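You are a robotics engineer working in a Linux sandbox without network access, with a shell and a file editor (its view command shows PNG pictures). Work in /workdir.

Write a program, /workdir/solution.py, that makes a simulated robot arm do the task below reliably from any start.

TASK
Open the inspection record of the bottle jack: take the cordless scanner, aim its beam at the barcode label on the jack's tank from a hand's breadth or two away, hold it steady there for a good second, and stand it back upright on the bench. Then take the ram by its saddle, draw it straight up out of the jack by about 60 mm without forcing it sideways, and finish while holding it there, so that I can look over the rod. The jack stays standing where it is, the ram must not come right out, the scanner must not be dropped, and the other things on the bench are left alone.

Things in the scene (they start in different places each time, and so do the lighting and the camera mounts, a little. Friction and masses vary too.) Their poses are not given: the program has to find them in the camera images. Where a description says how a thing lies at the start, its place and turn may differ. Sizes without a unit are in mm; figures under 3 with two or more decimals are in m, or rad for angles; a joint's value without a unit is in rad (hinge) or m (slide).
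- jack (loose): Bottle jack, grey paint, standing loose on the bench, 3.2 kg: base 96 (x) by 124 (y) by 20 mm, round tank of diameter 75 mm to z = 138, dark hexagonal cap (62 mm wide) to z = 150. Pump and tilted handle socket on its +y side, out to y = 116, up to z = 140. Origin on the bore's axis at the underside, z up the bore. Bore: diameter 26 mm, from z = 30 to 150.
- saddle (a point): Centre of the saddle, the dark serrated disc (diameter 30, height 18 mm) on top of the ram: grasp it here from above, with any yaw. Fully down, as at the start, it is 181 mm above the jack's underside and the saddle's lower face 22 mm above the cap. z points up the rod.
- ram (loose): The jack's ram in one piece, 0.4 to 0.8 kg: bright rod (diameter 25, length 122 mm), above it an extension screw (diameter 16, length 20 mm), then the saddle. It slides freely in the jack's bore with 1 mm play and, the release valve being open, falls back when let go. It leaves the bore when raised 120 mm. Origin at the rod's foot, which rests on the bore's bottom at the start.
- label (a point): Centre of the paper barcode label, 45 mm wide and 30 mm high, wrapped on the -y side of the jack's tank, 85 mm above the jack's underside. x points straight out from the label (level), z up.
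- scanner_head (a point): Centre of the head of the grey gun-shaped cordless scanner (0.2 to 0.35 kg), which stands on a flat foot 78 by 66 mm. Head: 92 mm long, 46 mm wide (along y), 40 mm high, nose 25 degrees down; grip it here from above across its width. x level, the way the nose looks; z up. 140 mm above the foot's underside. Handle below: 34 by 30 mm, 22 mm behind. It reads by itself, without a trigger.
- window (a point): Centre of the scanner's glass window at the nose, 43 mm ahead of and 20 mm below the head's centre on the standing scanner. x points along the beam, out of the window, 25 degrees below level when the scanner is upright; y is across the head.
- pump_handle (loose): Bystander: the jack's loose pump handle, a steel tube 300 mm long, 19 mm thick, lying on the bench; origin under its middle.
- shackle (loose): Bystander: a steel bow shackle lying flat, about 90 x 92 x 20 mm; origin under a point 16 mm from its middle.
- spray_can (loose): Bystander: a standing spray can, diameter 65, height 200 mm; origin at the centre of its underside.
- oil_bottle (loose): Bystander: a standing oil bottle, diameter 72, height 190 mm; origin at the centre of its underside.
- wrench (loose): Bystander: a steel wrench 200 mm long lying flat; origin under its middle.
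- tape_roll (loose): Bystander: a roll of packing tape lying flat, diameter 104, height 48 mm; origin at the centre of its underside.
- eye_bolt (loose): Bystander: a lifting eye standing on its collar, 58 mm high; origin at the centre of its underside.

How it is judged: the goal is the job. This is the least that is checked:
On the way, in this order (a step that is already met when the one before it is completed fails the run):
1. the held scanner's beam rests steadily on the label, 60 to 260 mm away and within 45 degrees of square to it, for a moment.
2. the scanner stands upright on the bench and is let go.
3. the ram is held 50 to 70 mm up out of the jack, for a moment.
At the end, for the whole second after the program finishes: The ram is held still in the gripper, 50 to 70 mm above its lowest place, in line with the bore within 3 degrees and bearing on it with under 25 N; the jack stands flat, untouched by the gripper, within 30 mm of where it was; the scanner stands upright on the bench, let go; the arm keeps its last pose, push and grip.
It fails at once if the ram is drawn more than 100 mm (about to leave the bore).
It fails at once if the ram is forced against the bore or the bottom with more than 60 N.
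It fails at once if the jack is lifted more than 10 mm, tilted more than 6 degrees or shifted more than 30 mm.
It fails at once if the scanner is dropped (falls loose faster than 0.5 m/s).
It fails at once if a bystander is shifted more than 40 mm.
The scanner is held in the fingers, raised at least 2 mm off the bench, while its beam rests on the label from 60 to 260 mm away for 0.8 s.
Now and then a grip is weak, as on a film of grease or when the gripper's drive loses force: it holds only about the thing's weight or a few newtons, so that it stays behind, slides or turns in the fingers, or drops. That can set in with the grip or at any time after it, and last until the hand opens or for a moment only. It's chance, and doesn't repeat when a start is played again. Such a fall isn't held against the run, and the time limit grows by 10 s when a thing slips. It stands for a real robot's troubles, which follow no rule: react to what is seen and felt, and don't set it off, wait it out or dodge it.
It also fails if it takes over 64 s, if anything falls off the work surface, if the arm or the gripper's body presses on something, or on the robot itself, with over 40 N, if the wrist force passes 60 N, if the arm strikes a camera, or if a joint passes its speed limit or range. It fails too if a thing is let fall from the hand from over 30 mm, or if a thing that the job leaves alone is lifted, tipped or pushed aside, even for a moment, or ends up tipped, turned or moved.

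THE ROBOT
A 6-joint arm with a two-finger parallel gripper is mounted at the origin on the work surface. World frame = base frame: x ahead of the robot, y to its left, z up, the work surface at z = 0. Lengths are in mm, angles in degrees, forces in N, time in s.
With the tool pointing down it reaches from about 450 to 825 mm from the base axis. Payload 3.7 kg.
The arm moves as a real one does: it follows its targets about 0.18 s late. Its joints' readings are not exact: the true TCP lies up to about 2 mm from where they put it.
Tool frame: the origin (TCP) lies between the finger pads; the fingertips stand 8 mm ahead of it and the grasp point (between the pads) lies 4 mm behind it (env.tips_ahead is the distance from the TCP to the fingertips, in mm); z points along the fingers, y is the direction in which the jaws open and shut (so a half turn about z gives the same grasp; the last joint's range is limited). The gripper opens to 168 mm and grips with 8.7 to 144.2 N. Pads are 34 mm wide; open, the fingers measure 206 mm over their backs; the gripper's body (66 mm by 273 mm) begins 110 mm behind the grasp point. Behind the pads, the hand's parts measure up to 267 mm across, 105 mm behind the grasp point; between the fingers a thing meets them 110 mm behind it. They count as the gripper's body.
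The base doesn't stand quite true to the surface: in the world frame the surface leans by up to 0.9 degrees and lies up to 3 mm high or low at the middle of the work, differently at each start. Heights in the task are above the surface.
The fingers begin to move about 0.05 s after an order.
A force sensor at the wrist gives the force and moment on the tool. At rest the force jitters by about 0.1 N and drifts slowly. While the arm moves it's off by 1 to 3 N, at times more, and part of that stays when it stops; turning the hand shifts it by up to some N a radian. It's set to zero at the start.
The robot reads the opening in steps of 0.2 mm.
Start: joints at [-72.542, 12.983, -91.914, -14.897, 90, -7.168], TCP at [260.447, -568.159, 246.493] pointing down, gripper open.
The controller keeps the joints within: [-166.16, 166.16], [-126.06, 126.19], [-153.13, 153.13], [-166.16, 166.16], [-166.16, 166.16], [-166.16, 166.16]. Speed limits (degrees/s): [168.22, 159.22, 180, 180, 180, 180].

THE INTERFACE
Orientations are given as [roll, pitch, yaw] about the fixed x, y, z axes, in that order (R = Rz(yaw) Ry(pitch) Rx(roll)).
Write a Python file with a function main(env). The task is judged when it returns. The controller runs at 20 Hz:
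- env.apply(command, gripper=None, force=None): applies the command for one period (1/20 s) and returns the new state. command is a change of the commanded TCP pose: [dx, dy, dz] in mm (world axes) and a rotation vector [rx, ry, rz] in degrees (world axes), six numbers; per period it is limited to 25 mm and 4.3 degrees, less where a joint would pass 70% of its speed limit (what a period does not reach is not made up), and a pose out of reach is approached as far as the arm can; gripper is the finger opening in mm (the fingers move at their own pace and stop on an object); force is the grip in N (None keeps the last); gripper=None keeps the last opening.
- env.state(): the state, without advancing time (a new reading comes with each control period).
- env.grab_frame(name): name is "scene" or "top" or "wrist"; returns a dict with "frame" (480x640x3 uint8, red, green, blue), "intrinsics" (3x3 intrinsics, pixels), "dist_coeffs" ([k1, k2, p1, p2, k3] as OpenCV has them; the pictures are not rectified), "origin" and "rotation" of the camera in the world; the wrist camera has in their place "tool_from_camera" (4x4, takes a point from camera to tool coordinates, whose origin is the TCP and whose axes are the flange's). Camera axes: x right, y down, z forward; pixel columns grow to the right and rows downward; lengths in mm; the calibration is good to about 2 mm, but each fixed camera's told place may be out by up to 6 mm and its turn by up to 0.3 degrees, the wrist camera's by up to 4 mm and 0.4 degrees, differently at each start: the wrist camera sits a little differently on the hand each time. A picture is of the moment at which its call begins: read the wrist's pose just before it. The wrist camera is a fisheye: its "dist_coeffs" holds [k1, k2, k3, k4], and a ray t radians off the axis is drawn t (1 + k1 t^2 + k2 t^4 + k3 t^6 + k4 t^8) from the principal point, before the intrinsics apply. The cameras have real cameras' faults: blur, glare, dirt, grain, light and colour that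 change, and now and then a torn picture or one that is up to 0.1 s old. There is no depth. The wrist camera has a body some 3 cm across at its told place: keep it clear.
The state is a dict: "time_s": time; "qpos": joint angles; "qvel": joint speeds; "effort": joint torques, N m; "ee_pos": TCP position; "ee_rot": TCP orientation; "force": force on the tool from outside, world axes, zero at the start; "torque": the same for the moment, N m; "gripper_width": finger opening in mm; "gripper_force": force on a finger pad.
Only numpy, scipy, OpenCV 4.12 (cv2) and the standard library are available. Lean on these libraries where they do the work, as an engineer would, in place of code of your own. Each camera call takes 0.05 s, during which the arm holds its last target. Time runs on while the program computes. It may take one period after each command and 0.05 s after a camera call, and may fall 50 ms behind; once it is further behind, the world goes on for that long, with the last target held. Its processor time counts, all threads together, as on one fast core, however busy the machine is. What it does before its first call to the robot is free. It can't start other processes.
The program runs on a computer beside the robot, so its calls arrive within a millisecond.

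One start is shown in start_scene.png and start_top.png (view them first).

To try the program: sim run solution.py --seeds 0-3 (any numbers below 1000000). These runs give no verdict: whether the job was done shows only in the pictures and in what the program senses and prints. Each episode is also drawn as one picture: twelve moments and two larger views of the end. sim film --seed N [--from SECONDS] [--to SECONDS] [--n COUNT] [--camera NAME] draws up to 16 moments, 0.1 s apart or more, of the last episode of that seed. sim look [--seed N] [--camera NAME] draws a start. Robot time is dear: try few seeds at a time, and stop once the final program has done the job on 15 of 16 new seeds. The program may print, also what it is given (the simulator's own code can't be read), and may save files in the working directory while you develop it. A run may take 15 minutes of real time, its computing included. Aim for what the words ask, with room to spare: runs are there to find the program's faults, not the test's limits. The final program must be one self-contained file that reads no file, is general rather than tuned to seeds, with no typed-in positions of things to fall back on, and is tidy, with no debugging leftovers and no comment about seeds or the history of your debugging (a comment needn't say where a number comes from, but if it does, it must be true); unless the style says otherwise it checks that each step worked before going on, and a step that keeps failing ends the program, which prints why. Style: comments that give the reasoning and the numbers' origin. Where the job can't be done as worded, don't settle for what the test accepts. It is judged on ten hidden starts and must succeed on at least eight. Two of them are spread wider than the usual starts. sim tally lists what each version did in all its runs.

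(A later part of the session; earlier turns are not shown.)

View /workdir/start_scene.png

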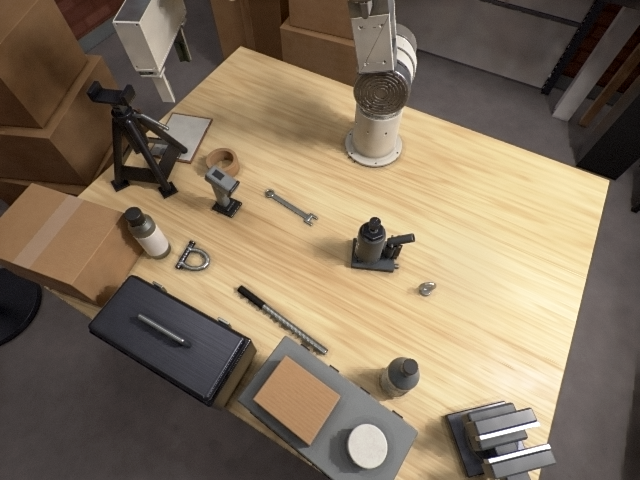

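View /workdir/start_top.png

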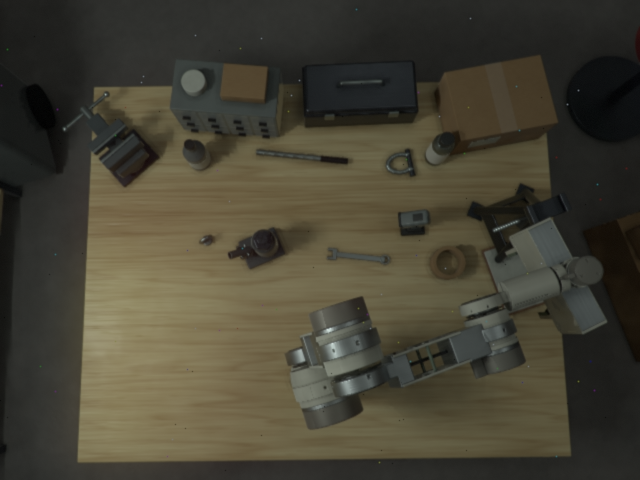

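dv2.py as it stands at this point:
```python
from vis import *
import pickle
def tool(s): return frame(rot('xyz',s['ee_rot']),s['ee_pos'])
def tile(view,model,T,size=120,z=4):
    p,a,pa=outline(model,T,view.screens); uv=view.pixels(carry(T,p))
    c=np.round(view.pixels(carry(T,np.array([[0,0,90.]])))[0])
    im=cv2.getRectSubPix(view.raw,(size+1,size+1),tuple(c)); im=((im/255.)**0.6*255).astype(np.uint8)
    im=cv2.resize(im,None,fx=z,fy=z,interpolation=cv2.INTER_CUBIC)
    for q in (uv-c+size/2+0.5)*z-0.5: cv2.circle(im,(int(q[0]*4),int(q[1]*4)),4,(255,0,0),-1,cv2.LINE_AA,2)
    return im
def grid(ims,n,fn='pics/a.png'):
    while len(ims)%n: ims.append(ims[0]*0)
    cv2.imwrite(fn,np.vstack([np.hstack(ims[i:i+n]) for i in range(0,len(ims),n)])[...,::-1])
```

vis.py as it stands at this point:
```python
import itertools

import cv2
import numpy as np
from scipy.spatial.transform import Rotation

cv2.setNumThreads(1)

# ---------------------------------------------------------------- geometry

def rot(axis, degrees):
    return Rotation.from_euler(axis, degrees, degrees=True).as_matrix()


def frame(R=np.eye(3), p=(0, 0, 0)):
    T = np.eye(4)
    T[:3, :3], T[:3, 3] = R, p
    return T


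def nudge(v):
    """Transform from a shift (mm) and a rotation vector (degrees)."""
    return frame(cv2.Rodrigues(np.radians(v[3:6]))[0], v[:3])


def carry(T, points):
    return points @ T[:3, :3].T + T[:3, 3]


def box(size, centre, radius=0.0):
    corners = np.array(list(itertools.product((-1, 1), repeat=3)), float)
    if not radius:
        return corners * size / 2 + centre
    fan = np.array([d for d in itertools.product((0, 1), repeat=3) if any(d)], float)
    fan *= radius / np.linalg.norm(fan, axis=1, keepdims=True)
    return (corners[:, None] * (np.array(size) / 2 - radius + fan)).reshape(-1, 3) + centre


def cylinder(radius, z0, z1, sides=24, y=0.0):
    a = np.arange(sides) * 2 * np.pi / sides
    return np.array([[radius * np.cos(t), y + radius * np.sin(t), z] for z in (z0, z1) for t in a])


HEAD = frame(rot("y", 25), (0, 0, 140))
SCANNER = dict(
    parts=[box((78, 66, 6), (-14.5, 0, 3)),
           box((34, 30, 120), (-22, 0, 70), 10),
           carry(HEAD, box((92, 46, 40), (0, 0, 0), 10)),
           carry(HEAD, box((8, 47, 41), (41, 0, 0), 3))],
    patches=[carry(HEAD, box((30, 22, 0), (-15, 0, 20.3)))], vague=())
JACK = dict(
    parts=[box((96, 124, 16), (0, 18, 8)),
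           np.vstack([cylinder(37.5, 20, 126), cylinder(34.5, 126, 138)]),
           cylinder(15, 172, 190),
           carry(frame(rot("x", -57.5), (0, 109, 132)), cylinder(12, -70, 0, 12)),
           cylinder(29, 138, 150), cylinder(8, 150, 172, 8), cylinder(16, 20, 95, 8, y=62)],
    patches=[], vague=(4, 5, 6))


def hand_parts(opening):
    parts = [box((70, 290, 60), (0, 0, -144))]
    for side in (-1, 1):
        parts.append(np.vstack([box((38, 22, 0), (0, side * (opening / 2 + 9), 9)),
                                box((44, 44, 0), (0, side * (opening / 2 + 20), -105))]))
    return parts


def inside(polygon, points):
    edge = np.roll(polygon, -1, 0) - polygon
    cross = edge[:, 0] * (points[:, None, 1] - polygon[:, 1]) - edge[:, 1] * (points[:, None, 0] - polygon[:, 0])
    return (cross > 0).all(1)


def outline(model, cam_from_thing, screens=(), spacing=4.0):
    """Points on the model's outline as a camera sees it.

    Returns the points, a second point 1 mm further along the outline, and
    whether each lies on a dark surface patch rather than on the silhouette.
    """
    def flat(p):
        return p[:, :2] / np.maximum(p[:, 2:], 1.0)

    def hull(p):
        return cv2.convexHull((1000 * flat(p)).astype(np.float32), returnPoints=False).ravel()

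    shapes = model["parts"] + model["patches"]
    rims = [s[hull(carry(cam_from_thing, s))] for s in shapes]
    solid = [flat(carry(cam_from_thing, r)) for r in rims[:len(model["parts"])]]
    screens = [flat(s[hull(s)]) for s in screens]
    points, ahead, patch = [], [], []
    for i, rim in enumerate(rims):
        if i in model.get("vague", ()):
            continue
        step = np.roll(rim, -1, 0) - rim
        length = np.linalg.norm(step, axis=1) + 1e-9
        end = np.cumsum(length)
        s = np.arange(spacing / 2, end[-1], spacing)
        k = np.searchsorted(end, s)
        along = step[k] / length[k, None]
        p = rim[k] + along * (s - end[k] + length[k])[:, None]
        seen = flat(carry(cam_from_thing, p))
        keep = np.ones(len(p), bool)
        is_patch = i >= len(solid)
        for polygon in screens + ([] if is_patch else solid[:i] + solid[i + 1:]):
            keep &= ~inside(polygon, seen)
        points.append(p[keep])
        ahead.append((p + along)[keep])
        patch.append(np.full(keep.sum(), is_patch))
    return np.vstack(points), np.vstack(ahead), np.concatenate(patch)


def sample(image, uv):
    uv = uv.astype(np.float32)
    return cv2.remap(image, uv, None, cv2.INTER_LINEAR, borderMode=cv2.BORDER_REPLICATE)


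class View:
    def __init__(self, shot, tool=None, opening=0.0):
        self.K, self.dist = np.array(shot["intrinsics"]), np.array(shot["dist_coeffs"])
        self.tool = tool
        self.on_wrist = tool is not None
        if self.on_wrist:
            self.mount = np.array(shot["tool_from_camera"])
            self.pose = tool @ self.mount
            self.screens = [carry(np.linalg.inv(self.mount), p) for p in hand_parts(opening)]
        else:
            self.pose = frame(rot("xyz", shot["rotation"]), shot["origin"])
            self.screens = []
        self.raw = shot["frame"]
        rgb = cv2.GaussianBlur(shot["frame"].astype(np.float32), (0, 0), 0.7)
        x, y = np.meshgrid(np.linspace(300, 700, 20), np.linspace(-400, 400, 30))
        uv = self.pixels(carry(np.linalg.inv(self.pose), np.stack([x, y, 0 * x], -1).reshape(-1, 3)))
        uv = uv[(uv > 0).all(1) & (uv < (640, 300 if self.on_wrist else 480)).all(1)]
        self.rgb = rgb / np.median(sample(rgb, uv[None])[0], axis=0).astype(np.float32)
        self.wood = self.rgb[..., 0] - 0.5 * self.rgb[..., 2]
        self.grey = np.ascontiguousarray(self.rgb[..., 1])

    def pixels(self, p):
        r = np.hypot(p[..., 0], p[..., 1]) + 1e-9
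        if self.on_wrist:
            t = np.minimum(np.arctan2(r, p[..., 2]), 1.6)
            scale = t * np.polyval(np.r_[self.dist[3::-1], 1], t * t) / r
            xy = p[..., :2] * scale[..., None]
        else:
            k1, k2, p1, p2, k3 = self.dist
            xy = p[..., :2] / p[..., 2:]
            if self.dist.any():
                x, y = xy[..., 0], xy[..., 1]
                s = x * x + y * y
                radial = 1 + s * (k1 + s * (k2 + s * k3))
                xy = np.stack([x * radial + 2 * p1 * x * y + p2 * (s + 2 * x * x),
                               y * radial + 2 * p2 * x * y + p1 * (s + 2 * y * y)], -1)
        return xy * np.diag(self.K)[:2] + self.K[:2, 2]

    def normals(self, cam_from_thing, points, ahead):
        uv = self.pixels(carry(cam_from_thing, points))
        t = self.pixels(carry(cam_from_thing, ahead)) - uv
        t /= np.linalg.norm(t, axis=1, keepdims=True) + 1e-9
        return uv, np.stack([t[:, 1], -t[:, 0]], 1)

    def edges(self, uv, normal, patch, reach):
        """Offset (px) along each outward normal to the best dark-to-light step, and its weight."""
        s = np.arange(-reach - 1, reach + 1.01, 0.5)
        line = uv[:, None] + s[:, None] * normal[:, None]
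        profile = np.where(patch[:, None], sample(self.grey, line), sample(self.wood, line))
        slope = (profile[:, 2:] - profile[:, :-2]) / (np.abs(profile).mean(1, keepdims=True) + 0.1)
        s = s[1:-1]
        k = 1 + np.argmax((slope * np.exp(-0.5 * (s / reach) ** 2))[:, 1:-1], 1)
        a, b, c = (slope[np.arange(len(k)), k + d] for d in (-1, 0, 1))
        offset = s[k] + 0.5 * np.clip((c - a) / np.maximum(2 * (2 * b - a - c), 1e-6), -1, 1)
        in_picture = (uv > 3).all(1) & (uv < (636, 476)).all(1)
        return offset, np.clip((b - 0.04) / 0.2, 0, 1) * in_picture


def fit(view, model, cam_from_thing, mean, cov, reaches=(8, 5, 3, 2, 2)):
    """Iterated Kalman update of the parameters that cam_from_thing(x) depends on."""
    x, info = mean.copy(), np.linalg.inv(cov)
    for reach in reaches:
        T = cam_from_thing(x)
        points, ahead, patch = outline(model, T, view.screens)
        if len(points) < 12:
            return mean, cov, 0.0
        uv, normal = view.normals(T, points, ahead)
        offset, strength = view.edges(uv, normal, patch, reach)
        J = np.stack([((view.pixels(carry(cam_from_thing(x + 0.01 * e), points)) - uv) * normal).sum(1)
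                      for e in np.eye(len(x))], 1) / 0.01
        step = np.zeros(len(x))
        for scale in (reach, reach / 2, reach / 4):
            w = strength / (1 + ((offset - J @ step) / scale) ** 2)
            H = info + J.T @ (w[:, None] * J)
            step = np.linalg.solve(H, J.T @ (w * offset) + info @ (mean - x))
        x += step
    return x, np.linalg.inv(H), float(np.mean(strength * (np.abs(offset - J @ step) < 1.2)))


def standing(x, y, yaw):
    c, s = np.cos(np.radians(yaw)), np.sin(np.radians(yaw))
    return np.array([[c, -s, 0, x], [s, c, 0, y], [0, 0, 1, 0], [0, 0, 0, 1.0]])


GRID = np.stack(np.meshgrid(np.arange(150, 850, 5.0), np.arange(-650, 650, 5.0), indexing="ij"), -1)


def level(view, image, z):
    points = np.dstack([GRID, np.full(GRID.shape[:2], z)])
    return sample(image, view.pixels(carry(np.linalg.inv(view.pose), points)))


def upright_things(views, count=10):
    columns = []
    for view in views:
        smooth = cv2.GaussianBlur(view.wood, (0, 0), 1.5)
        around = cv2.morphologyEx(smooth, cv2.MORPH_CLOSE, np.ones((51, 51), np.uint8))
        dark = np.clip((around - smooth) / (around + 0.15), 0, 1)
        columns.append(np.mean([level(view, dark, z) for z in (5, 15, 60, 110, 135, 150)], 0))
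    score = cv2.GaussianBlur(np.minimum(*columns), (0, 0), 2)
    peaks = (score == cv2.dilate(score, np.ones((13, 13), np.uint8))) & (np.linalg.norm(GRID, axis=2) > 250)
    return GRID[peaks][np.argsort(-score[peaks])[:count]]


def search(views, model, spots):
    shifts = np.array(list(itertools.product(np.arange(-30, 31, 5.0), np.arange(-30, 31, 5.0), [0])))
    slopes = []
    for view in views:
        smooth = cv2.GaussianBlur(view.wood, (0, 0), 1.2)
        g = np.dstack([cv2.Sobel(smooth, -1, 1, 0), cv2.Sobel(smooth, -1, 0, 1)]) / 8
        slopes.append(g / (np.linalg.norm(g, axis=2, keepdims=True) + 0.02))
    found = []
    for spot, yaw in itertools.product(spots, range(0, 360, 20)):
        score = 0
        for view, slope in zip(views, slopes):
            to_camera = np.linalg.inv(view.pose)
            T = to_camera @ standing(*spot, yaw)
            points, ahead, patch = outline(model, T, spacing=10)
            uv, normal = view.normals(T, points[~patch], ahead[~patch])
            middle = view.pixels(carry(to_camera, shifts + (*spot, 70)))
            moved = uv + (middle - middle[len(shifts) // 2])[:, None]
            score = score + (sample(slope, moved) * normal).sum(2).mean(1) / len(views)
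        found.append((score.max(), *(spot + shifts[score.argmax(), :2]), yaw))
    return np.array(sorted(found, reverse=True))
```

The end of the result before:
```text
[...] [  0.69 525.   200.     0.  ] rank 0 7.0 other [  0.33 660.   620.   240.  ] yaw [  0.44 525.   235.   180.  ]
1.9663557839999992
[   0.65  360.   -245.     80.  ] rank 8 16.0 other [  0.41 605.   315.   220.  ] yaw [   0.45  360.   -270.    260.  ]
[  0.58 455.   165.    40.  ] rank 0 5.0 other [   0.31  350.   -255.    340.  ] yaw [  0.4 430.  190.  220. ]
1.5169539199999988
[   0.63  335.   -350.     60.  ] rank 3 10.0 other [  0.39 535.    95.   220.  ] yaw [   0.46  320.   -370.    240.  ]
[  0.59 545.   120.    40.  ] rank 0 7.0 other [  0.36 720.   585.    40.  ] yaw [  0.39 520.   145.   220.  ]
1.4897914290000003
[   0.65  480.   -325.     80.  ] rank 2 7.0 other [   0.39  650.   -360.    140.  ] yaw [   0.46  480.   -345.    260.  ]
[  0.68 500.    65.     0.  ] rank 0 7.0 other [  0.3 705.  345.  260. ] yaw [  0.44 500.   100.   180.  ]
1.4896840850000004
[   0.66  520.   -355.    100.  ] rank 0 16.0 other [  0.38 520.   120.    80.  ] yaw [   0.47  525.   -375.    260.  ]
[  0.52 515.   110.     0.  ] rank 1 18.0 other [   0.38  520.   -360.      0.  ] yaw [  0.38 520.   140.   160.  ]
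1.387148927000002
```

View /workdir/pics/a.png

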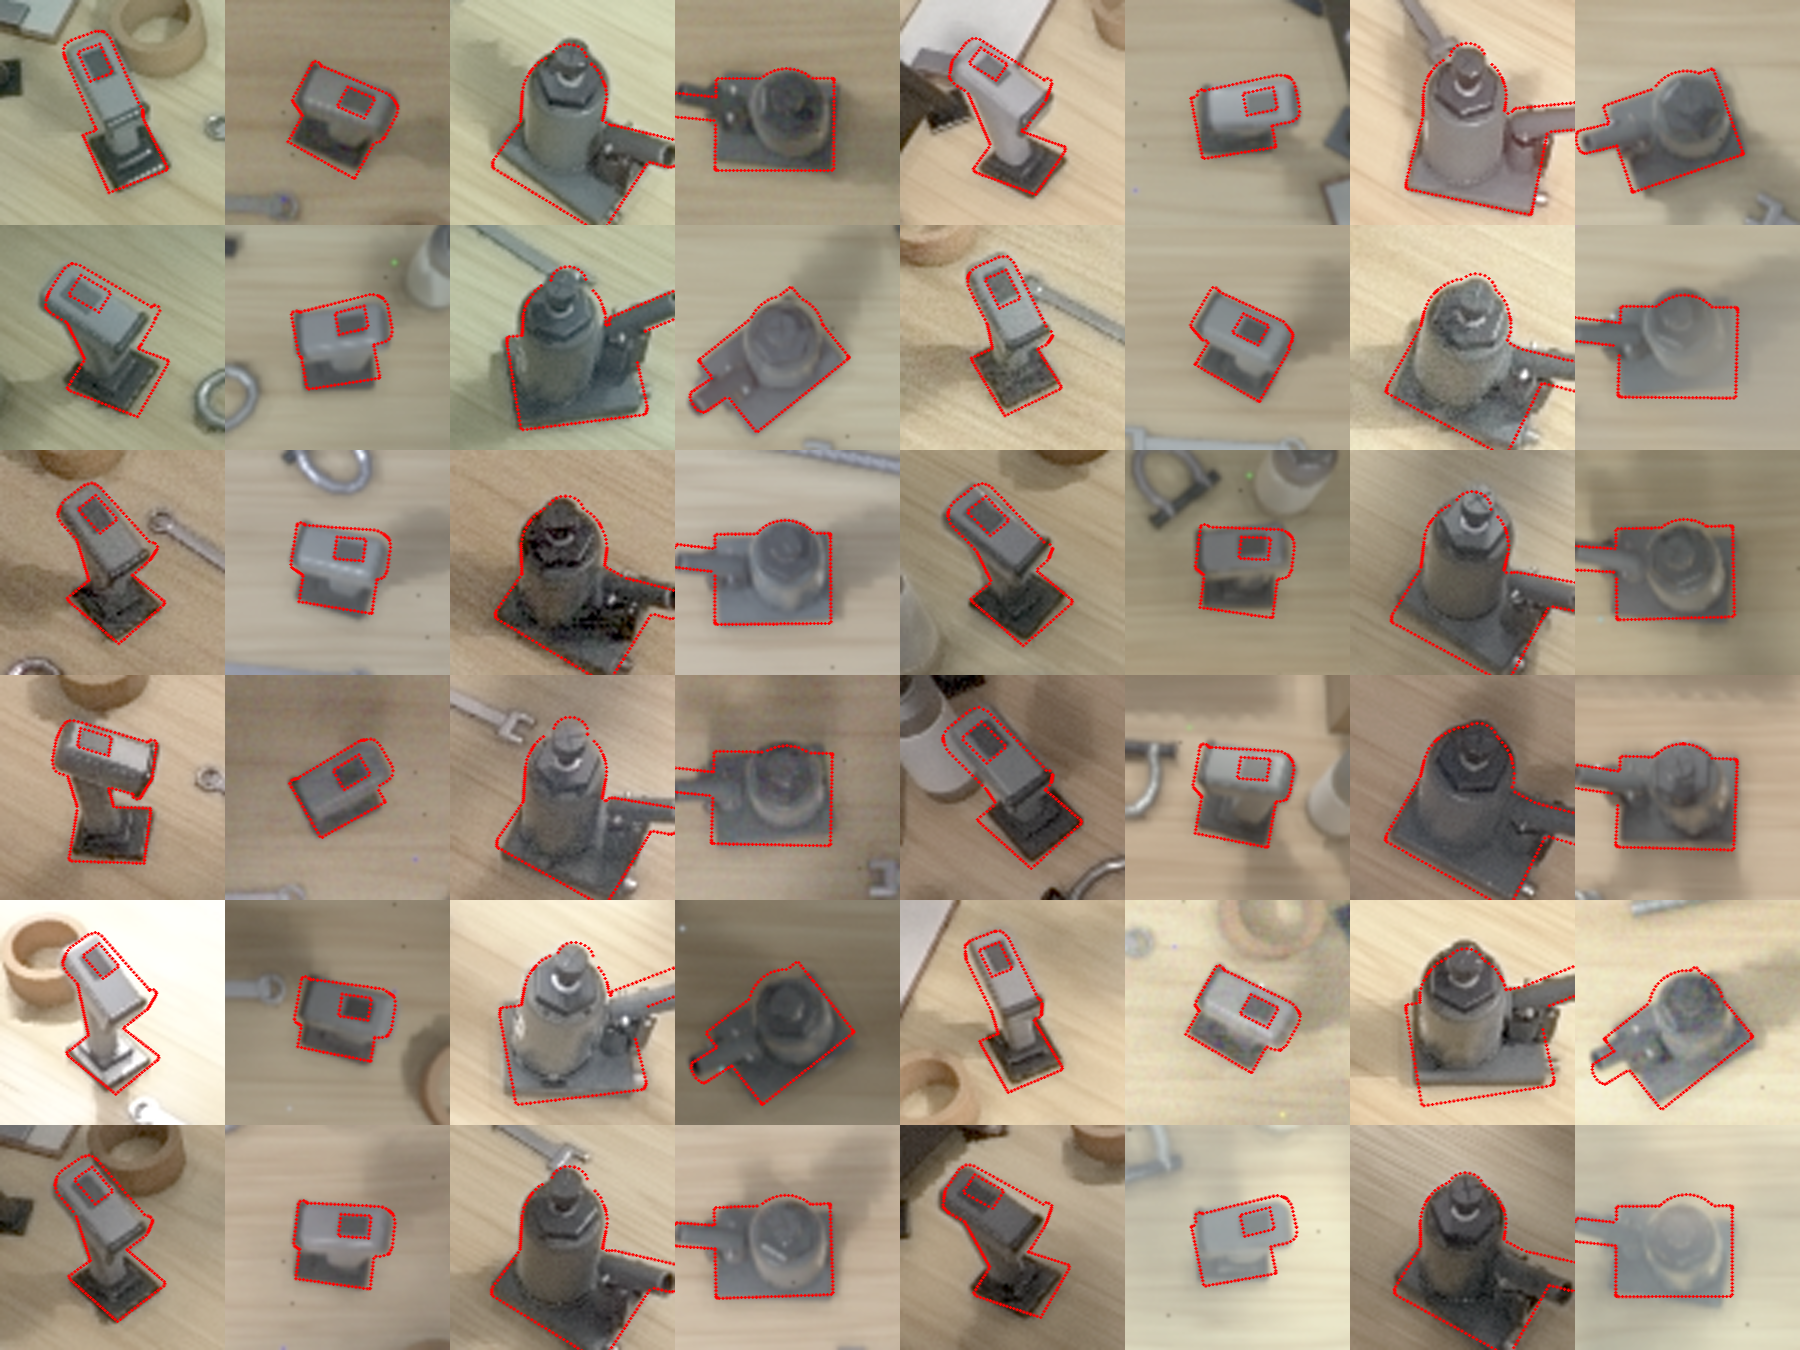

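```bash
cd /workdir; python3 - <<'E'
import pickle,numpy as np
np.set_printoptions(precision=2,suppress=True,linewidth=200)
log,views,fx=pickle.load(open('data/ex1.pkl','rb'))
C=np.cumsum([c[:3] for c,s in log],0)+[260.447,-568.159,246.493]
for i,(c,s) in enumerate(log):
    if not c.any() and (i<60 or i+1==len(log) or log[i+1][0].any()) or 130<i<140: print(round(s['time_s'],2),s['ee_pos']-C[i],s['ee_rot'],abs(s['qvel']).max().round(2))
E
```

```text
0.7 [  0.82  -1.42 -26.33] [179.96  -0.31 -65.08] 54.67
0.75 [  1.    -1.98 -13.74] [179.94  -0.49 -65.05] 40.11
0.8 [ 1.05 -2.18 -6.01] [179.92  -0.56 -65.03] 23.72
0.85 [ 0.93 -1.75 -2.34] [179.94  -0.48 -65.02] 12.84
0.9 [ 0.71 -1.01 -1.24] [179.96  -0.32 -65.01] 7.62
0.95 [ 0.48 -0.3  -1.2 ] [179.98  -0.15 -64.99] 4.54
1.0 [ 0.34  0.18 -1.26] [179.99  -0.05 -64.99] 2.34
1.05 [ 0.17  0.31 -1.16] [180.    -0.01 -64.99] 1.43
2.25 [-11.66 -11.07   1.83] [-179.98   -0.08  -64.68] 19.32
2.3 [-6.4  -4.92  0.68] [180.    -0.01 -64.63] 12.55
2.35 [-3.16 -1.47  0.05] [179.99   0.02 -64.63] 7.44
2.4 [-1.59 -0.19 -0.11] [179.99   0.01 -64.72] 4.43
2.45 [-1.09 -0.16 -0.1 ] [-180.     -0.    -64.86] 2.59
2.5 [-0.93 -0.37 -0.  ] [-179.99   -0.02  -64.96] 1.58
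2.55 [-0.85 -0.49  0.07] [-179.99   -0.04  -65.03] 0.83
2.6 [-0.79 -0.61  0.15] [-179.98   -0.05  -65.06] 0.52
3.65 [ 0.36 -0.99  1.64] [-179.94   -0.07  -89.84] 1.19
5.9 [ 0.01 -0.09  0.04] [179.93   0.07  -0.09] 0.65
6.8 [-0.69  0.09  0.99] [179.9   -0.06   0.06] 1.83
7.1 [ 6.15 -6.76  1.45] [179.93  -0.07   0.81] 13.83
7.15 [ 8.09 -9.03  0.11] [-180.      0.03    1.71] 20.84
7.2 [ 10.15 -11.39  -0.81] [-179.94    0.1     2.99] 28.76
7.25 [ 12.26 -13.7   -1.17] [-179.91    0.14    4.7 ] 37.08
7.3 [ 13.85 -15.43  -1.11] [-179.9     0.14    6.85] 45.29
7.35 [ 14.93 -16.4   -0.84] [-179.9     0.12    9.39] 51.28
7.4 [ 15.55 -16.98  -0.47] [-179.91    0.11   12.18] 55.0
7.45 [ 15.89 -17.25  -0.09] [-179.92    0.09   15.12] 57.21
7.5 [ 16.17 -17.37   0.33] [-179.94    0.07   18.17] 58.77
8.85 [ 0.23 -0.08  0.17] [-179.86    0.16   79.9 ] 0.81
9.8 [0.12 1.09 0.17] [179.98   0.04  80.06] 0.96
11.15 [-0.04 -0.78  0.08] [-179.95   -0.07   79.88] 0.64
12.0 [-0.52  0.43 -0.35] [-179.94  -19.84   79.98] 1.75
13.4 [-0.14 -0.95  0.01] [-179.98   -0.16   79.83] 1.01
15.45 [-0.   -0.21 -0.02] [-179.98    0.02    0.16] 0.84
16.35 [-0.66  0.04 -0.49] [-170.13    9.99   -0.03] 2.73
18.45 [0.18 0.28 0.36] [-179.88    0.24  -79.98] 0.66
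19.5 [ 0.66 -0.01 -0.54] [179.89   0.03 -80.07] 1.84
20.35 [ 0.3  -0.06 -0.11] [-179.9    -0.08  -79.98] 1.44
```

```bash
cd /workdir; cat > t2.py <<'E'
from dv2 import *
import glob,time
def oddness(view):
    lg=np.log(view.rgb+0.06)
    small=cv2.resize(lg,None,fx=.125,fy=.125,interpolation=cv2.INTER_AREA)
    return lg
ims=[]
for f in sorted(glob.glob('data/s0_*')):
    d=pickle.load(open(f,'rb'))
    V=[View(d[n][0]) for n in('scene','top')]
    row=[]
    for v in V:
        m=np.log(level(v,v.rgb,10)+0.06)
        u=np.clip(128+80*m,0,255).astype(np.uint8)
        hue=np.clip(128+200*(m[...,0]-m[...,2]),0,255).astype(np.uint8)
        dh=(hue.astype(float)-cv2.medianBlur(hue,45))/200
        dl=(u[...,1].astype(float)-cv2.medianBlur(u[...,1].copy(),45))/80
        im=np.dstack([np.clip(dh/0.3,0,1),np.clip(-dl/1.0,0,1),np.clip(-dh/0.3,0,1)])*255
        row.append(cv2.resize(im[::-1,::-1][10:,40:].astype(np.uint8),None,fx=2,fy=2))
    ims+=row
grid(ims,4)
E
python3 t2.py
```

View /workdir/pics/a.png

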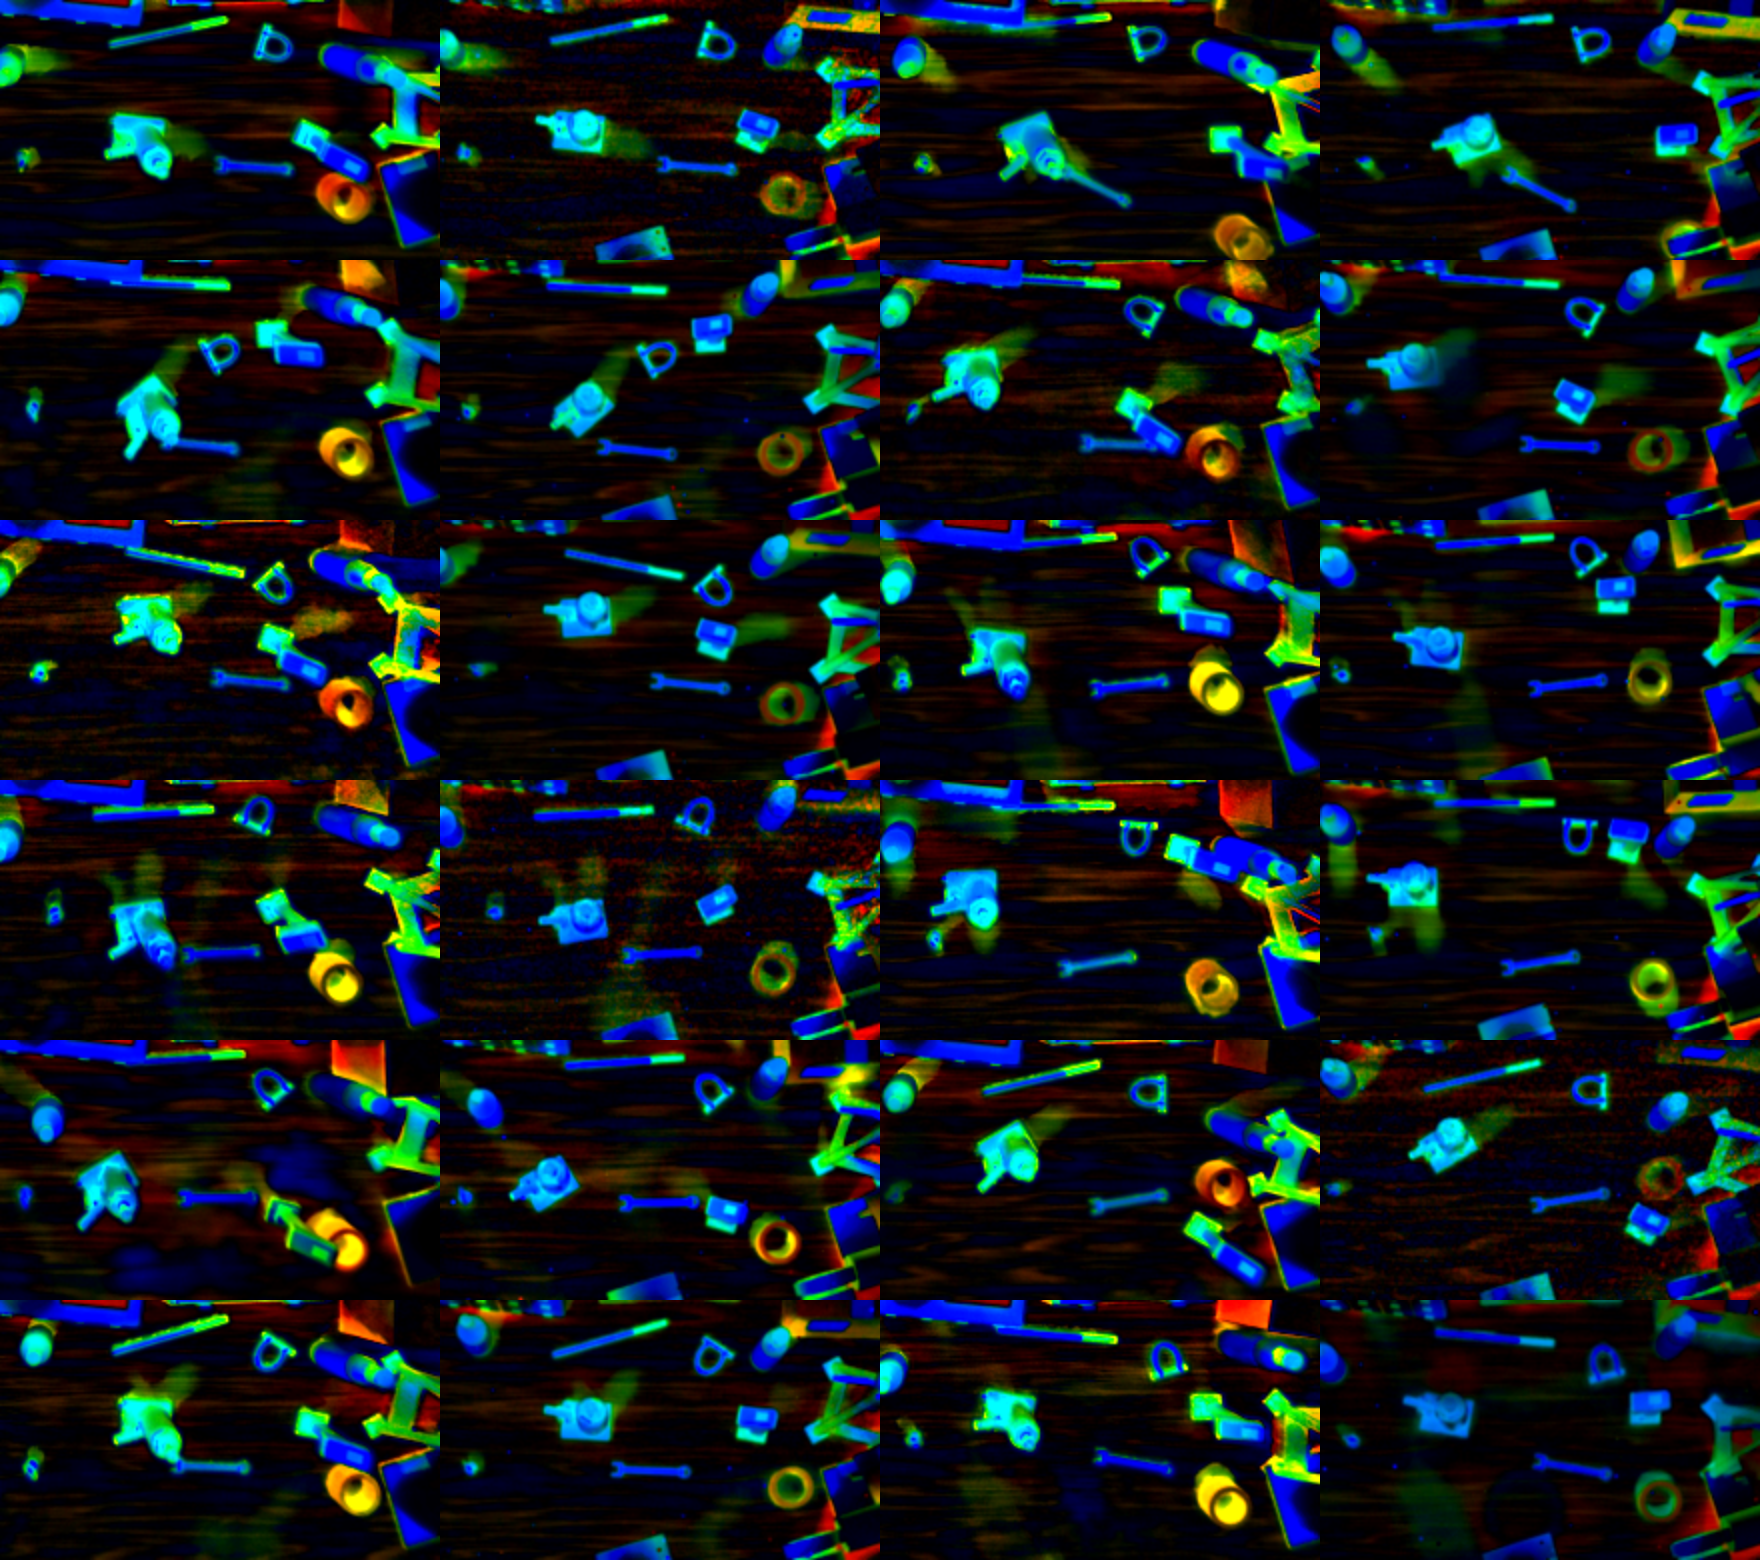

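```bash
cd /workdir; cat > body.py <<'E'


class Failed(Exception):
    pass


class Slipped(Exception):
    pass


def yaw_of(T):
    return np.degrees(np.arctan2(T[1, 0], T[0, 0]))


def wrap(degrees):
    return (degrees + 180) % 360 - 180


def pointing_down(p, yaw):
    return frame(rot("xz", (180, yaw)), p)


def raised(T, dz):
    return frame(p=(0, 0, dz)) @ T


def shoulder_angle(p):
    return np.degrees(np.arctan2(p[1], p[0]) - np.arcsin(78 / np.hypot(p[0], p[1])))


class Bench:
    SLOT = {"scanner": 9, "jack": 12}
    MODEL = {"scanner": SCANNER, "jack": JACK}

    def __init__(self):
        self.x = np.zeros(15)
        self.cov = np.diag(np.r_[[2.3] * 3, [0.23] * 3, 2, 0.5, 0.5, np.ones(6)] ** 2)

    def surface(self, x=None):
        x = self.x if x is None else x
        return nudge(np.r_[500, 0, x[6:9], 0]) @ standing(-500, 0, 0)

    def place(self, name):
        return self.x[self.SLOT[name]:][:3].copy()

    def pose(self, name):
        return self.surface() @ standing(*self.place(name))

    def guess(self, name, place):
        k = np.arange(3) + self.SLOT[name]
        self.x[k] = place
        self.cov[k], self.cov[:, k] = 0, 0
        self.cov[k, k] = 10.0 ** 2

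    def camera(self, view):
        return view.pose @ nudge(self.x) if view.on_wrist else view.pose

    def update(self, name, view, reaches=(8, 5, 3, 2, 2)):
        k = self.SLOT[name]
        to_camera = np.linalg.inv(view.pose)

        def cam_from_thing(x):
            camera = to_camera
            if view.on_wrist:
                camera = np.linalg.inv(nudge(x)) @ camera
            return nudge(x[15:]) @ camera @ self.surface(x) @ standing(*x[k:k + 3])

        noise = np.repeat((0.7, 0.08) if view.on_wrist else (4.0, 0.25), 3)
        x, cov, match = fit(view, self.MODEL[name], cam_from_thing, np.r_[self.x, np.zeros(6)],
                            block_diag(self.cov, np.diag(noise ** 2)), reaches)
        if match > GOOD_MATCH:
            self.x, self.cov = x[:15], cov[:15, :15]
        log("fit", name, view.on_wrist, round(match, 2), self.x.round(2))
        return match > GOOD_MATCH


class Clutter:
    def __init__(self, views, bench):
        grey, red = {z: [] for z in (8, 45, 100, 160)}, []
        for view in views:
            hue = np.log((view.rgb[..., 0] + 0.06) / (view.rgb[..., 2] + 0.06))
            hidden = np.zeros(hue.shape, np.uint8)
            T = np.linalg.inv(bench.camera(view)) @ bench.pose("scanner")
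            for part in [carry(T, p) for p in SCANNER["parts"]] + [subdivided(s) for s in view.screens]:
                cv2.fillConvexPoly(hidden, cv2.convexHull(view.pixels(part).astype(np.int32)), 1)
            if view.on_wrist:
                hidden[300:] = 1
            hidden[[0, -1]] = hidden[:, [0, -1]] = 1
            hidden = cv2.dilate(hidden, np.ones((7, 7), np.uint8)).astype(np.float32)
            coded = np.clip(128 + 200 * level(view, hue, 8), 0, 255).astype(np.uint8)
            wood = (cv2.medianBlur(coded, 45) - 128.0) / 200

            def tint(z):
                return np.where(level(view, hidden, z) > 0, np.nan, level(view, hue, z) - wood)

            for z in grey:
                grey[z].append(-tint(z))
            red.append(np.clip(np.nan_to_num(tint(40)), -0.2, 0.2))
        filled = {z: np.nan_to_num(np.fmin.reduce(g)) > 0.07 for z, g in grey.items()}
        filled = {z: cv2.morphologyEx(m.astype(np.uint8), cv2.MORPH_OPEN, np.ones((2, 2), np.uint8)) > 0
                  for z, m in filled.items()}
        r = 5 * np.hypot(*np.mgrid[-16:17, -16:17])
        ring, around = (r > 36) & (r < 52), (r > 60) & (r < 80)
        roll = cv2.filter2D(np.mean(red, 0), -1, ring / ring.sum() - 0.5 * around / around.sum())
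        roll[(GRID[..., 0] > 720) | (np.abs(GRID[..., 1]) > 560)] = 0
        self.roll = GRID.reshape(-1, 2)[roll.argmax()]
        tall = filled[45] | filled[100] | filled[160] | (np.linalg.norm(GRID - self.roll, axis=2) < 56)
        self.gap = {name: 5 * cv2.distanceTransform((~mask).astype(np.uint8), cv2.DIST_L2, 5)
                    for name, mask in (("any", tall | filled[8]), ("tall", tall))}

    def room(self, kind, places):
        """Least gap (mm) between the scanner at each (x, y, yaw) and the clutter."""
        places = np.asarray(places, float)
        x, y = np.meshgrid(np.linspace(-54, 25, 5), np.linspace(-33, 33, 4))
        shape = np.r_[(x + 1j * y).ravel(), [50 - 23j, 50 + 23j, -8 - 50j, -8 + 50j] if kind == "tall" else []]
        at = (places[..., :1] + 1j * places[..., 1:2]) + shape * np.exp(1j * np.radians(places[..., 2:]))
        cell = np.stack([at.imag - GRID[0, 0, 1], at.real - GRID[0, 0, 0]], -1) / 5
        return sample(self.gap[kind], cell.reshape(-1, len(shape), 2)).min(1).reshape(places.shape[:-1])

    def route(self, start, ends, end_costs):
        s = np.linspace(0, 1, 25)[:, None]
        routes, costs = [], []
        for end, cost in zip(ends, end_costs):
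            end = np.r_[end[:2], start[2] + wrap(end[2] - start[2])]
            for dx, dy in itertools.product(range(-200, 201, 50), repeat=2):
                bend = (start + end) / 2 + (dx, dy, 0)
                routes.append((1 - s) ** 2 * start + 2 * s * (1 - s) * bend + s ** 2 * end)
                costs.append(cost + 0.1 * np.hypot(dx, dy))
        routes = np.array(routes)
        step = np.linalg.norm(np.gradient(routes[..., :2], axis=1), axis=2)
        over = np.clip(1 - self.room("any", routes) / 20, 0, 1)
        near = np.clip(1 - self.room("tall", routes) / 30, 0, 1) ** 2
        radius = np.linalg.norm(routes[..., :2], axis=2)
        cramped = np.maximum(0, np.maximum(380 - radius, radius - 780)) / 50
        costs += (step * (1 + 3 * over + 60 * near + 2 * cramped ** 2)).sum(1)
        costs += 400 * over[:, -1] + 3000 * near[:, -1] + 100 * cramped[:, -1] ** 2
        return routes[np.argmin(costs)]


def subdivided(points):
    return np.vstack([(a + b) / 2 for a, b in itertools.combinations_with_replacement(points, 2)])


class Arm:
    def __init__(self, env):
        self.env = env
        self.state = env.state()
        self.goal = self.pose()

    def pose(self):
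        return frame(rot("xyz", self.state["ee_rot"]), self.state["ee_pos"])

    def step(self, goal=None, opening=None, force=None):
        goal = self.goal if goal is None else goal
        shift = goal[:3, 3] - self.goal[:3, 3]
        turn = Rotation.from_matrix(goal[:3, :3] @ self.goal[:3, :3].T).as_rotvec(degrees=True)
        share = 1 / max(1, np.linalg.norm(shift) / 25, np.linalg.norm(turn) / 4.3)
        self.state = self.env.apply(share * np.r_[shift, turn], gripper=opening, force=force)
        self.goal = frame(nudge(np.r_[0, 0, 0, share * turn])[:3, :3] @ self.goal[:3, :3],
                          self.goal[:3, 3] + share * shift)

    def wait(self, periods):
        forces = []
        for _ in range(periods):
            self.step()
            forces.append(self.state["force"])
        return np.mean(forces[-3:], 0)

    def settle(self):
        self.wait(5)
        for _ in range(15):
            if np.abs(self.state["qvel"]).max() < 0.8:
                break
            self.step()

    def move(self, *poses, speed=300, spin=55, watch=None):
        poses = [self.goal, *poses]
        points = np.array([T[:3, 3] for T in poses])
        turns = Rotation.from_matrix([T[:3, :3] for T in poses])
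        legs = np.maximum(np.linalg.norm(np.diff(points, axis=0), axis=1) / speed,
                          np.degrees((turns[1:] * turns[:-1].inv()).magnitude()) / spin)
        times = np.r_[0, np.cumsum(legs + 1e-6)]
        period = 0.1 if watch else 0.05
        t = np.r_[np.arange(0, times[-1], period), times[-1]]
        # Running the constant-speed track through a 0.4 s window rounds its corners, start and stop.
        window = np.hanning(round(0.4 / period) + 2)[1:-1]
        window /= window.sum()

        def rounded(track):
            return np.convolve(np.pad(track, len(window) - 1, "edge"), window, "valid")[1:]

        path = np.stack([rounded(np.interp(t, times, axis)) for axis in points.T], 1)
        for R, p in zip(Slerp(times, turns)(np.clip(rounded(t), 0, times[-1])).as_matrix(), path):
            self.step(frame(R, p))
            if watch:
                watch()

    def halt(self):
        self.step(self.pose())

    def look(self):
        self.state = self.env.state()
        return View(self.env.grab_frame("wrist"), self.pose(), self.state["gripper_width"])

    def fingers(self, opening, force=None):
        self.step(opening=opening, force=force)
        self.wait(2)
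        for _ in range(40):
            before = self.state["gripper_width"]
            self.step()
            if abs(self.state["gripper_width"] - before) < 0.3:
                break
        return self.state["gripper_width"]

    def trim(self, target):
        self.settle()
        self.step(frame(p=target[:3, 3] - self.state["ee_pos"]) @ self.goal)
        self.settle()


GOOD_MATCH = 0.35
CARRY = 28
GRIP_ON_HEAD = (-8, 0, 133)


def log(*a):
    print(round(ENV.state()["time_s"], 2), *a)


class Job:
    def __init__(self, env):
        self.env, self.arm, self.bench = env, Arm(env), Bench()

    def find(self, names):
        for count in (10, 20, 20):
            views = [View(self.env.grab_frame(name)) for name in ("scene", "top")]
            spots = upright_things(views, count)
            best = {name: search(views, Bench.MODEL[name], spots)[0] for name in names}
            log(best)
            if min(b[0] for b in best.values()) > 0.48:
                break
        for name in names:
            self.bench.guess(name, best[name][1:])
            for view in views:
                self.bench.update(name, view, (4, 3, 2))
        return views

    def measure(self, *names):
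        self.arm.settle()
        for _ in range(3):
            view = self.arm.look()
            names = [name for name in names if not self.bench.update(name, view)]
            if not names:
                break
        return view, not names

    def survey(self):
        arm, bench = self.arm, self.bench
        arm.step(opening=168)
        views = self.find(("scanner", "jack"))
        middle = (bench.place("scanner") + bench.place("jack"))[:2] / 2
        ahead = middle / np.linalg.norm(middle)
        post = pointing_down((*(middle - 30 * ahead), 270), shoulder_angle(middle))
        up = arm.goal.copy()
        up[2, 3] = 350
        over = post.copy()
        over[:3, 3] = 0.7 * post[:3, 3] + 0.3 * up[:3, 3]
        over[2, 3] = 350
        arm.move(up, over, post)
        view, ok = self.measure("scanner", "jack")
        self.clutter = Clutter(views + [view], bench)

    def pick_scanner(self):
        arm, bench = self.arm, self.bench
        place = bench.place("scanner")
        facing = bench.place("jack")[2] + 90
        between = place[2] + wrap(facing - place[2]) / 2
        flip = 180 if abs(wrap(between - shoulder_angle(place))) > 70 else 0
        in_scanner = pointing_down(GRIP_ON_HEAD, flip)
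        arm.step(opening=100)
        arm.move(bench.pose("scanner") @ frame(p=(0, 0, 80)) @ in_scanner @ frame(p=(-15, 0, 0)))
        view, ok = self.measure("scanner")
        if not ok:
            raise Failed("the wrist camera does not see the scanner standing")
        grasp = bench.pose("scanner") @ in_scanner
        arm.step(opening=72)
        arm.move(raised(grasp, 50), grasp, speed=130)
        arm.trim(grasp)
        log("before", arm.state["force"].round(1), arm.state["torque"].round(3))
        arm.fingers(50, 10)
        width = arm.fingers(30, 10)
        arm.step(force=30)
        arm.wait(3)
        log("gripped", width, arm.state["force"].round(1))
        self.hold = np.linalg.inv(arm.pose()) @ bench.pose("scanner")
        self.hold, match = self.in_hand(self.hold, (5, 3, 2))
        self.firm = self.hold

    def in_hand(self, hold, reaches, spread=(4, 1.5, 4, 0.7, 4, 0.7)):
        view = self.arm.look()
        to_camera = np.linalg.inv(view.mount @ nudge(self.bench.x))
        x, _, match = fit(view, SCANNER, lambda x: to_camera @ nudge(x) @ hold,
                          np.zeros(6), np.diag(np.square(spread, dtype=float)), reaches)
        return nudge(x) @ hold, match

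    def watch_scanner(self):
        self.hold, match = self.in_hand(self.hold, (5, 2))
        d = self.hold @ np.linalg.inv(self.firm)
        s = self.arm.state
        log("w", round(match, 2), d[:3, 3].round(1), Rotation.from_matrix(d[:3, :3]).as_rotvec(degrees=True).round(1),
            s["gripper_width"], round(s["gripper_force"], 1), s["force"].round(1), s["torque"].round(2))

    def tool_for(self, place, height):
        return self.bench.surface() @ raised(standing(*place), height) @ np.linalg.inv(self.firm)

    def scan(self):
        arm, bench = self.arm, self.bench
        start, jack = bench.place("scanner"), bench.place("jack")
        ends, costs = [], []
        for off in range(-24, 25, 4):
            out = np.exp(1j * np.radians(jack[2] - 90))
            label = jack[0] + 1j * jack[1] + 37.5 * out
            head = label + (43 + (120 + CARRY - 85) / np.tan(np.radians(25))) * out * np.exp(1j * np.radians(off))
            ends.append((head.real, head.imag, jack[2] + 90 + off))
            costs.append(0.25 * off ** 2)
        route = self.clutter.route(start, ends, costs)
        log("route", route[[0, 12, -1]].round(), self.clutter.room("any", route).round(), self.clutter.room("tall", route).min())
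        arm.move(self.tool_for(start, CARRY), speed=80, watch=self.watch_scanner)
        arm.move(*[self.tool_for(p, CARRY) for p in route], speed=150, spin=35, watch=self.watch_scanner)
        for _ in range(20):
            arm.step()
            self.watch_scanner()
        arm.move(*[self.tool_for(p, CARRY) for p in route[::-1]], speed=150, spin=35, watch=self.watch_scanner)
        arm.move(self.tool_for(start, 5), speed=80, watch=self.watch_scanner)
        arm.settle()
        free = arm.wait(3)
        for _ in range(40):
            arm.step(raised(arm.goal, -0.3))
            log("down", (arm.state["ee_pos"] - self.tool_for(start, 0)[:3, 3]).round(1), (arm.state["force"] - free).round(1))
            if arm.state["force"][2] - free[2] > 2.5:
                break
        arm.halt()
        log(arm.wait(4) - free)
        arm.fingers(75)
        arm.move(raised(arm.goal, 85), speed=200)
        self.measure("scanner")

    def draw_ram(self):
        arm, bench = self.arm, self.bench
        jack = bench.place("jack")
        yaw = shoulder_angle(jack)
        arm.step(opening=120)
        arm.move(pointing_down((*jack[:2], 250), yaw + 0) @ frame(p=(0, 110, 0)))
        self.measure("jack")
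        arm.move(pointing_down((*jack[:2], 225), yaw) @ frame(p=(-10, 0, 0)))
        self.measure("jack")
        grasp = bench.pose("jack") @ pointing_down((0, 0, 176), yaw - jack[2])
        arm.step(opening=44)
        arm.move(raised(grasp, 30), grasp, speed=100)
        arm.trim(grasp)
        free = arm.wait(3)
        across = grasp[:3, 1]

        def comply(band):
            push = arm.state["force"] - free
            push -= grasp[:3, 2] * (push @ grasp[:3, 2])
            size = np.linalg.norm(push)
            log("c", arm.state["gripper_width"], round(arm.state["gripper_force"], 1), ((arm.state["force"] - free) @ grasp[:3, :3]).round(1),
                arm.state["torque"].round(2), carry(np.linalg.inv(grasp), arm.state["ee_pos"]).round(1))
            return push / (size + 1e-9) * min(0.4, 0.04 * max(0, size - band))

        for opening in np.arange(38, 27, -0.7):
            arm.step(frame(p=comply(1.0)) @ arm.goal, opening, 10)
        for i in range(10):
            arm.step(frame(p=comply(1.0)) @ arm.goal, 15, min(50, 10 + 8 * i))
        arm.look()
        for i in range(24):
            arm.step(frame(p=comply(2.0) - 2.5 * grasp[:3, 2]) @ arm.goal)
            arm.look()
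        for i in range(10):
            arm.step(frame(p=comply(2.0)) @ arm.goal)
            arm.look()


def main(env):
    global ENV
    ENV = env
    np.set_printoptions(suppress=True, linewidth=200, precision=2)
    job = Job(env)
    job.survey()
    job.pick_scanner()
    job.scan()
    job.draw_ram()
E
sed -i 's/^from scipy.spatial.transform import Rotation/from scipy.linalg import block_diag\nfrom scipy.spatial.transform import Rotation, Slerp/' vis.py
cat > rec.py <<'E'

_main = main
def main(env):
    import pickle, time
    class Rec:
        tips_ahead = env.tips_ahead
        def __init__(s): s.ev = []
        def state(s): return env.state()
        def apply(s, c, gripper=None, force=None):
            st = env.apply(c, gripper=gripper, force=force); s.ev.append(('a', st, c, gripper, force)); return st
        def grab_frame(s, n):
            st = env.state(); f = env.grab_frame(n); s.ev.append((n, st, f)); return f
    r = Rec()
    try: _main(r)
    finally:
        fn = 'data/r_%d.pkl' % (time.time() * 1000 % 1e8); pickle.dump(r.ev, open(fn, 'wb')); print('REC', fn)
E
cat vis.py body.py > full.py; cat full.py rec.py > dev.py
python3 - <<'E'
from full import *
import full,pickle,time
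from dv2 import tool,grid
full.log=lambda *a:print(*a)
np.set_printoptions(suppress=True, linewidth=200, precision=2)
log,views,fx=pickle.load(open('data/ex1.pkl','rb'))
V=[View(fx['scene']),View(fx['top'])];W=[View(f[0],tool(s),168) for s,f in views]
b=Bench();b.guess('scanner',(480,-325,80));b.guess('jack',(500,65,0))
t=time.process_time()
for v in V+[W[2]]:
  for n in b.SLOT:b.update(n,v)
print(time.process_time()-t)
b.update('scanner',W[1]);b.update('jack',W[8]);b.update('jack',W[9])
t=time.process_time();c=Clutter(V+[W[2]],b);print(c.roll,time.process_time()-t)
t=time.process_time();r=c.route(b.place('scanner'),[(490,-160,87)]*13,[0]*13);print(r[::6],time.process_time()-t)
grid([cv2.resize(np.dstack([c.gap['any']==0,c.gap['tall']==0,c.gap['tall']==0])[::-1,::-1].astype(np.uint8)*255,None,fx=3,fy=3)],1)
E
```

View /workdir/pics/a.png

```text
fit scanner False 0.67 [   0.      0.      0.      0.      0.      0.     -0.55    0.23    0.32  483.01 -327.18   77.42  500.     65.      0.  ]
fit jack False 0.83 [   0.      0.      0.      0.      0.      0.     -1.27    0.12    0.44  482.74 -327.26   77.46  498.72   62.69   -3.41]
fit scanner False 0.86 [   0.      0.      0.      0.      0.      0.     -1.85    0.22    0.28  481.61 -327.3    78.1   498.97   63.05   -3.5 ]
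fit jack False 0.89 [   0.      0.      0.      0.      0.      0.     -2.25    0.23    0.18  482.2  -327.44   78.08  497.74   63.08   -3.54]
fit scanner True 0.82 [   0.1     0.32    0.81    0.22    0.09    0.07   -1.8     0.29    0.38  483.11 -326.68   78.68  497.01   63.51   -3.49]
fit jack True 0.88 [   0.96    0.45   -0.19    0.35   -0.02    0.16   -2.39    0.21    0.52  483.15 -327.15   78.86  495.9    66.41   -3.15]
0.20418095800000025
fit scanner True 0.96 [   1.75   -0.94   -0.41    0.38   -0.01    0.13   -2.31    0.19    0.52  485.08 -327.88   78.87  497.21   65.53   -3.11]
fit jack True 0.93 [   1.91   -1.66    0.03    0.43    0.07    0.17   -1.98    0.24    0.57  485.11 -328.5    78.83  498.93   61.58   -3.18]
fit jack True 0.93 [   1.72   -0.93    0.3     0.44    0.05    0.17   -1.9     0.21    0.58  484.93 -328.1    78.83  498.62   60.3    -3.26]
[ 330. -420.] 0.7066241349999984
[[ 484.93 -328.1    78.83]
 [ 486.2  -286.07   80.88]
 [ 487.46 -244.05   82.92]
 [ 488.73 -202.02   84.96]
 [ 490.   -160.     87.  ]] 2.0632658469999985
```

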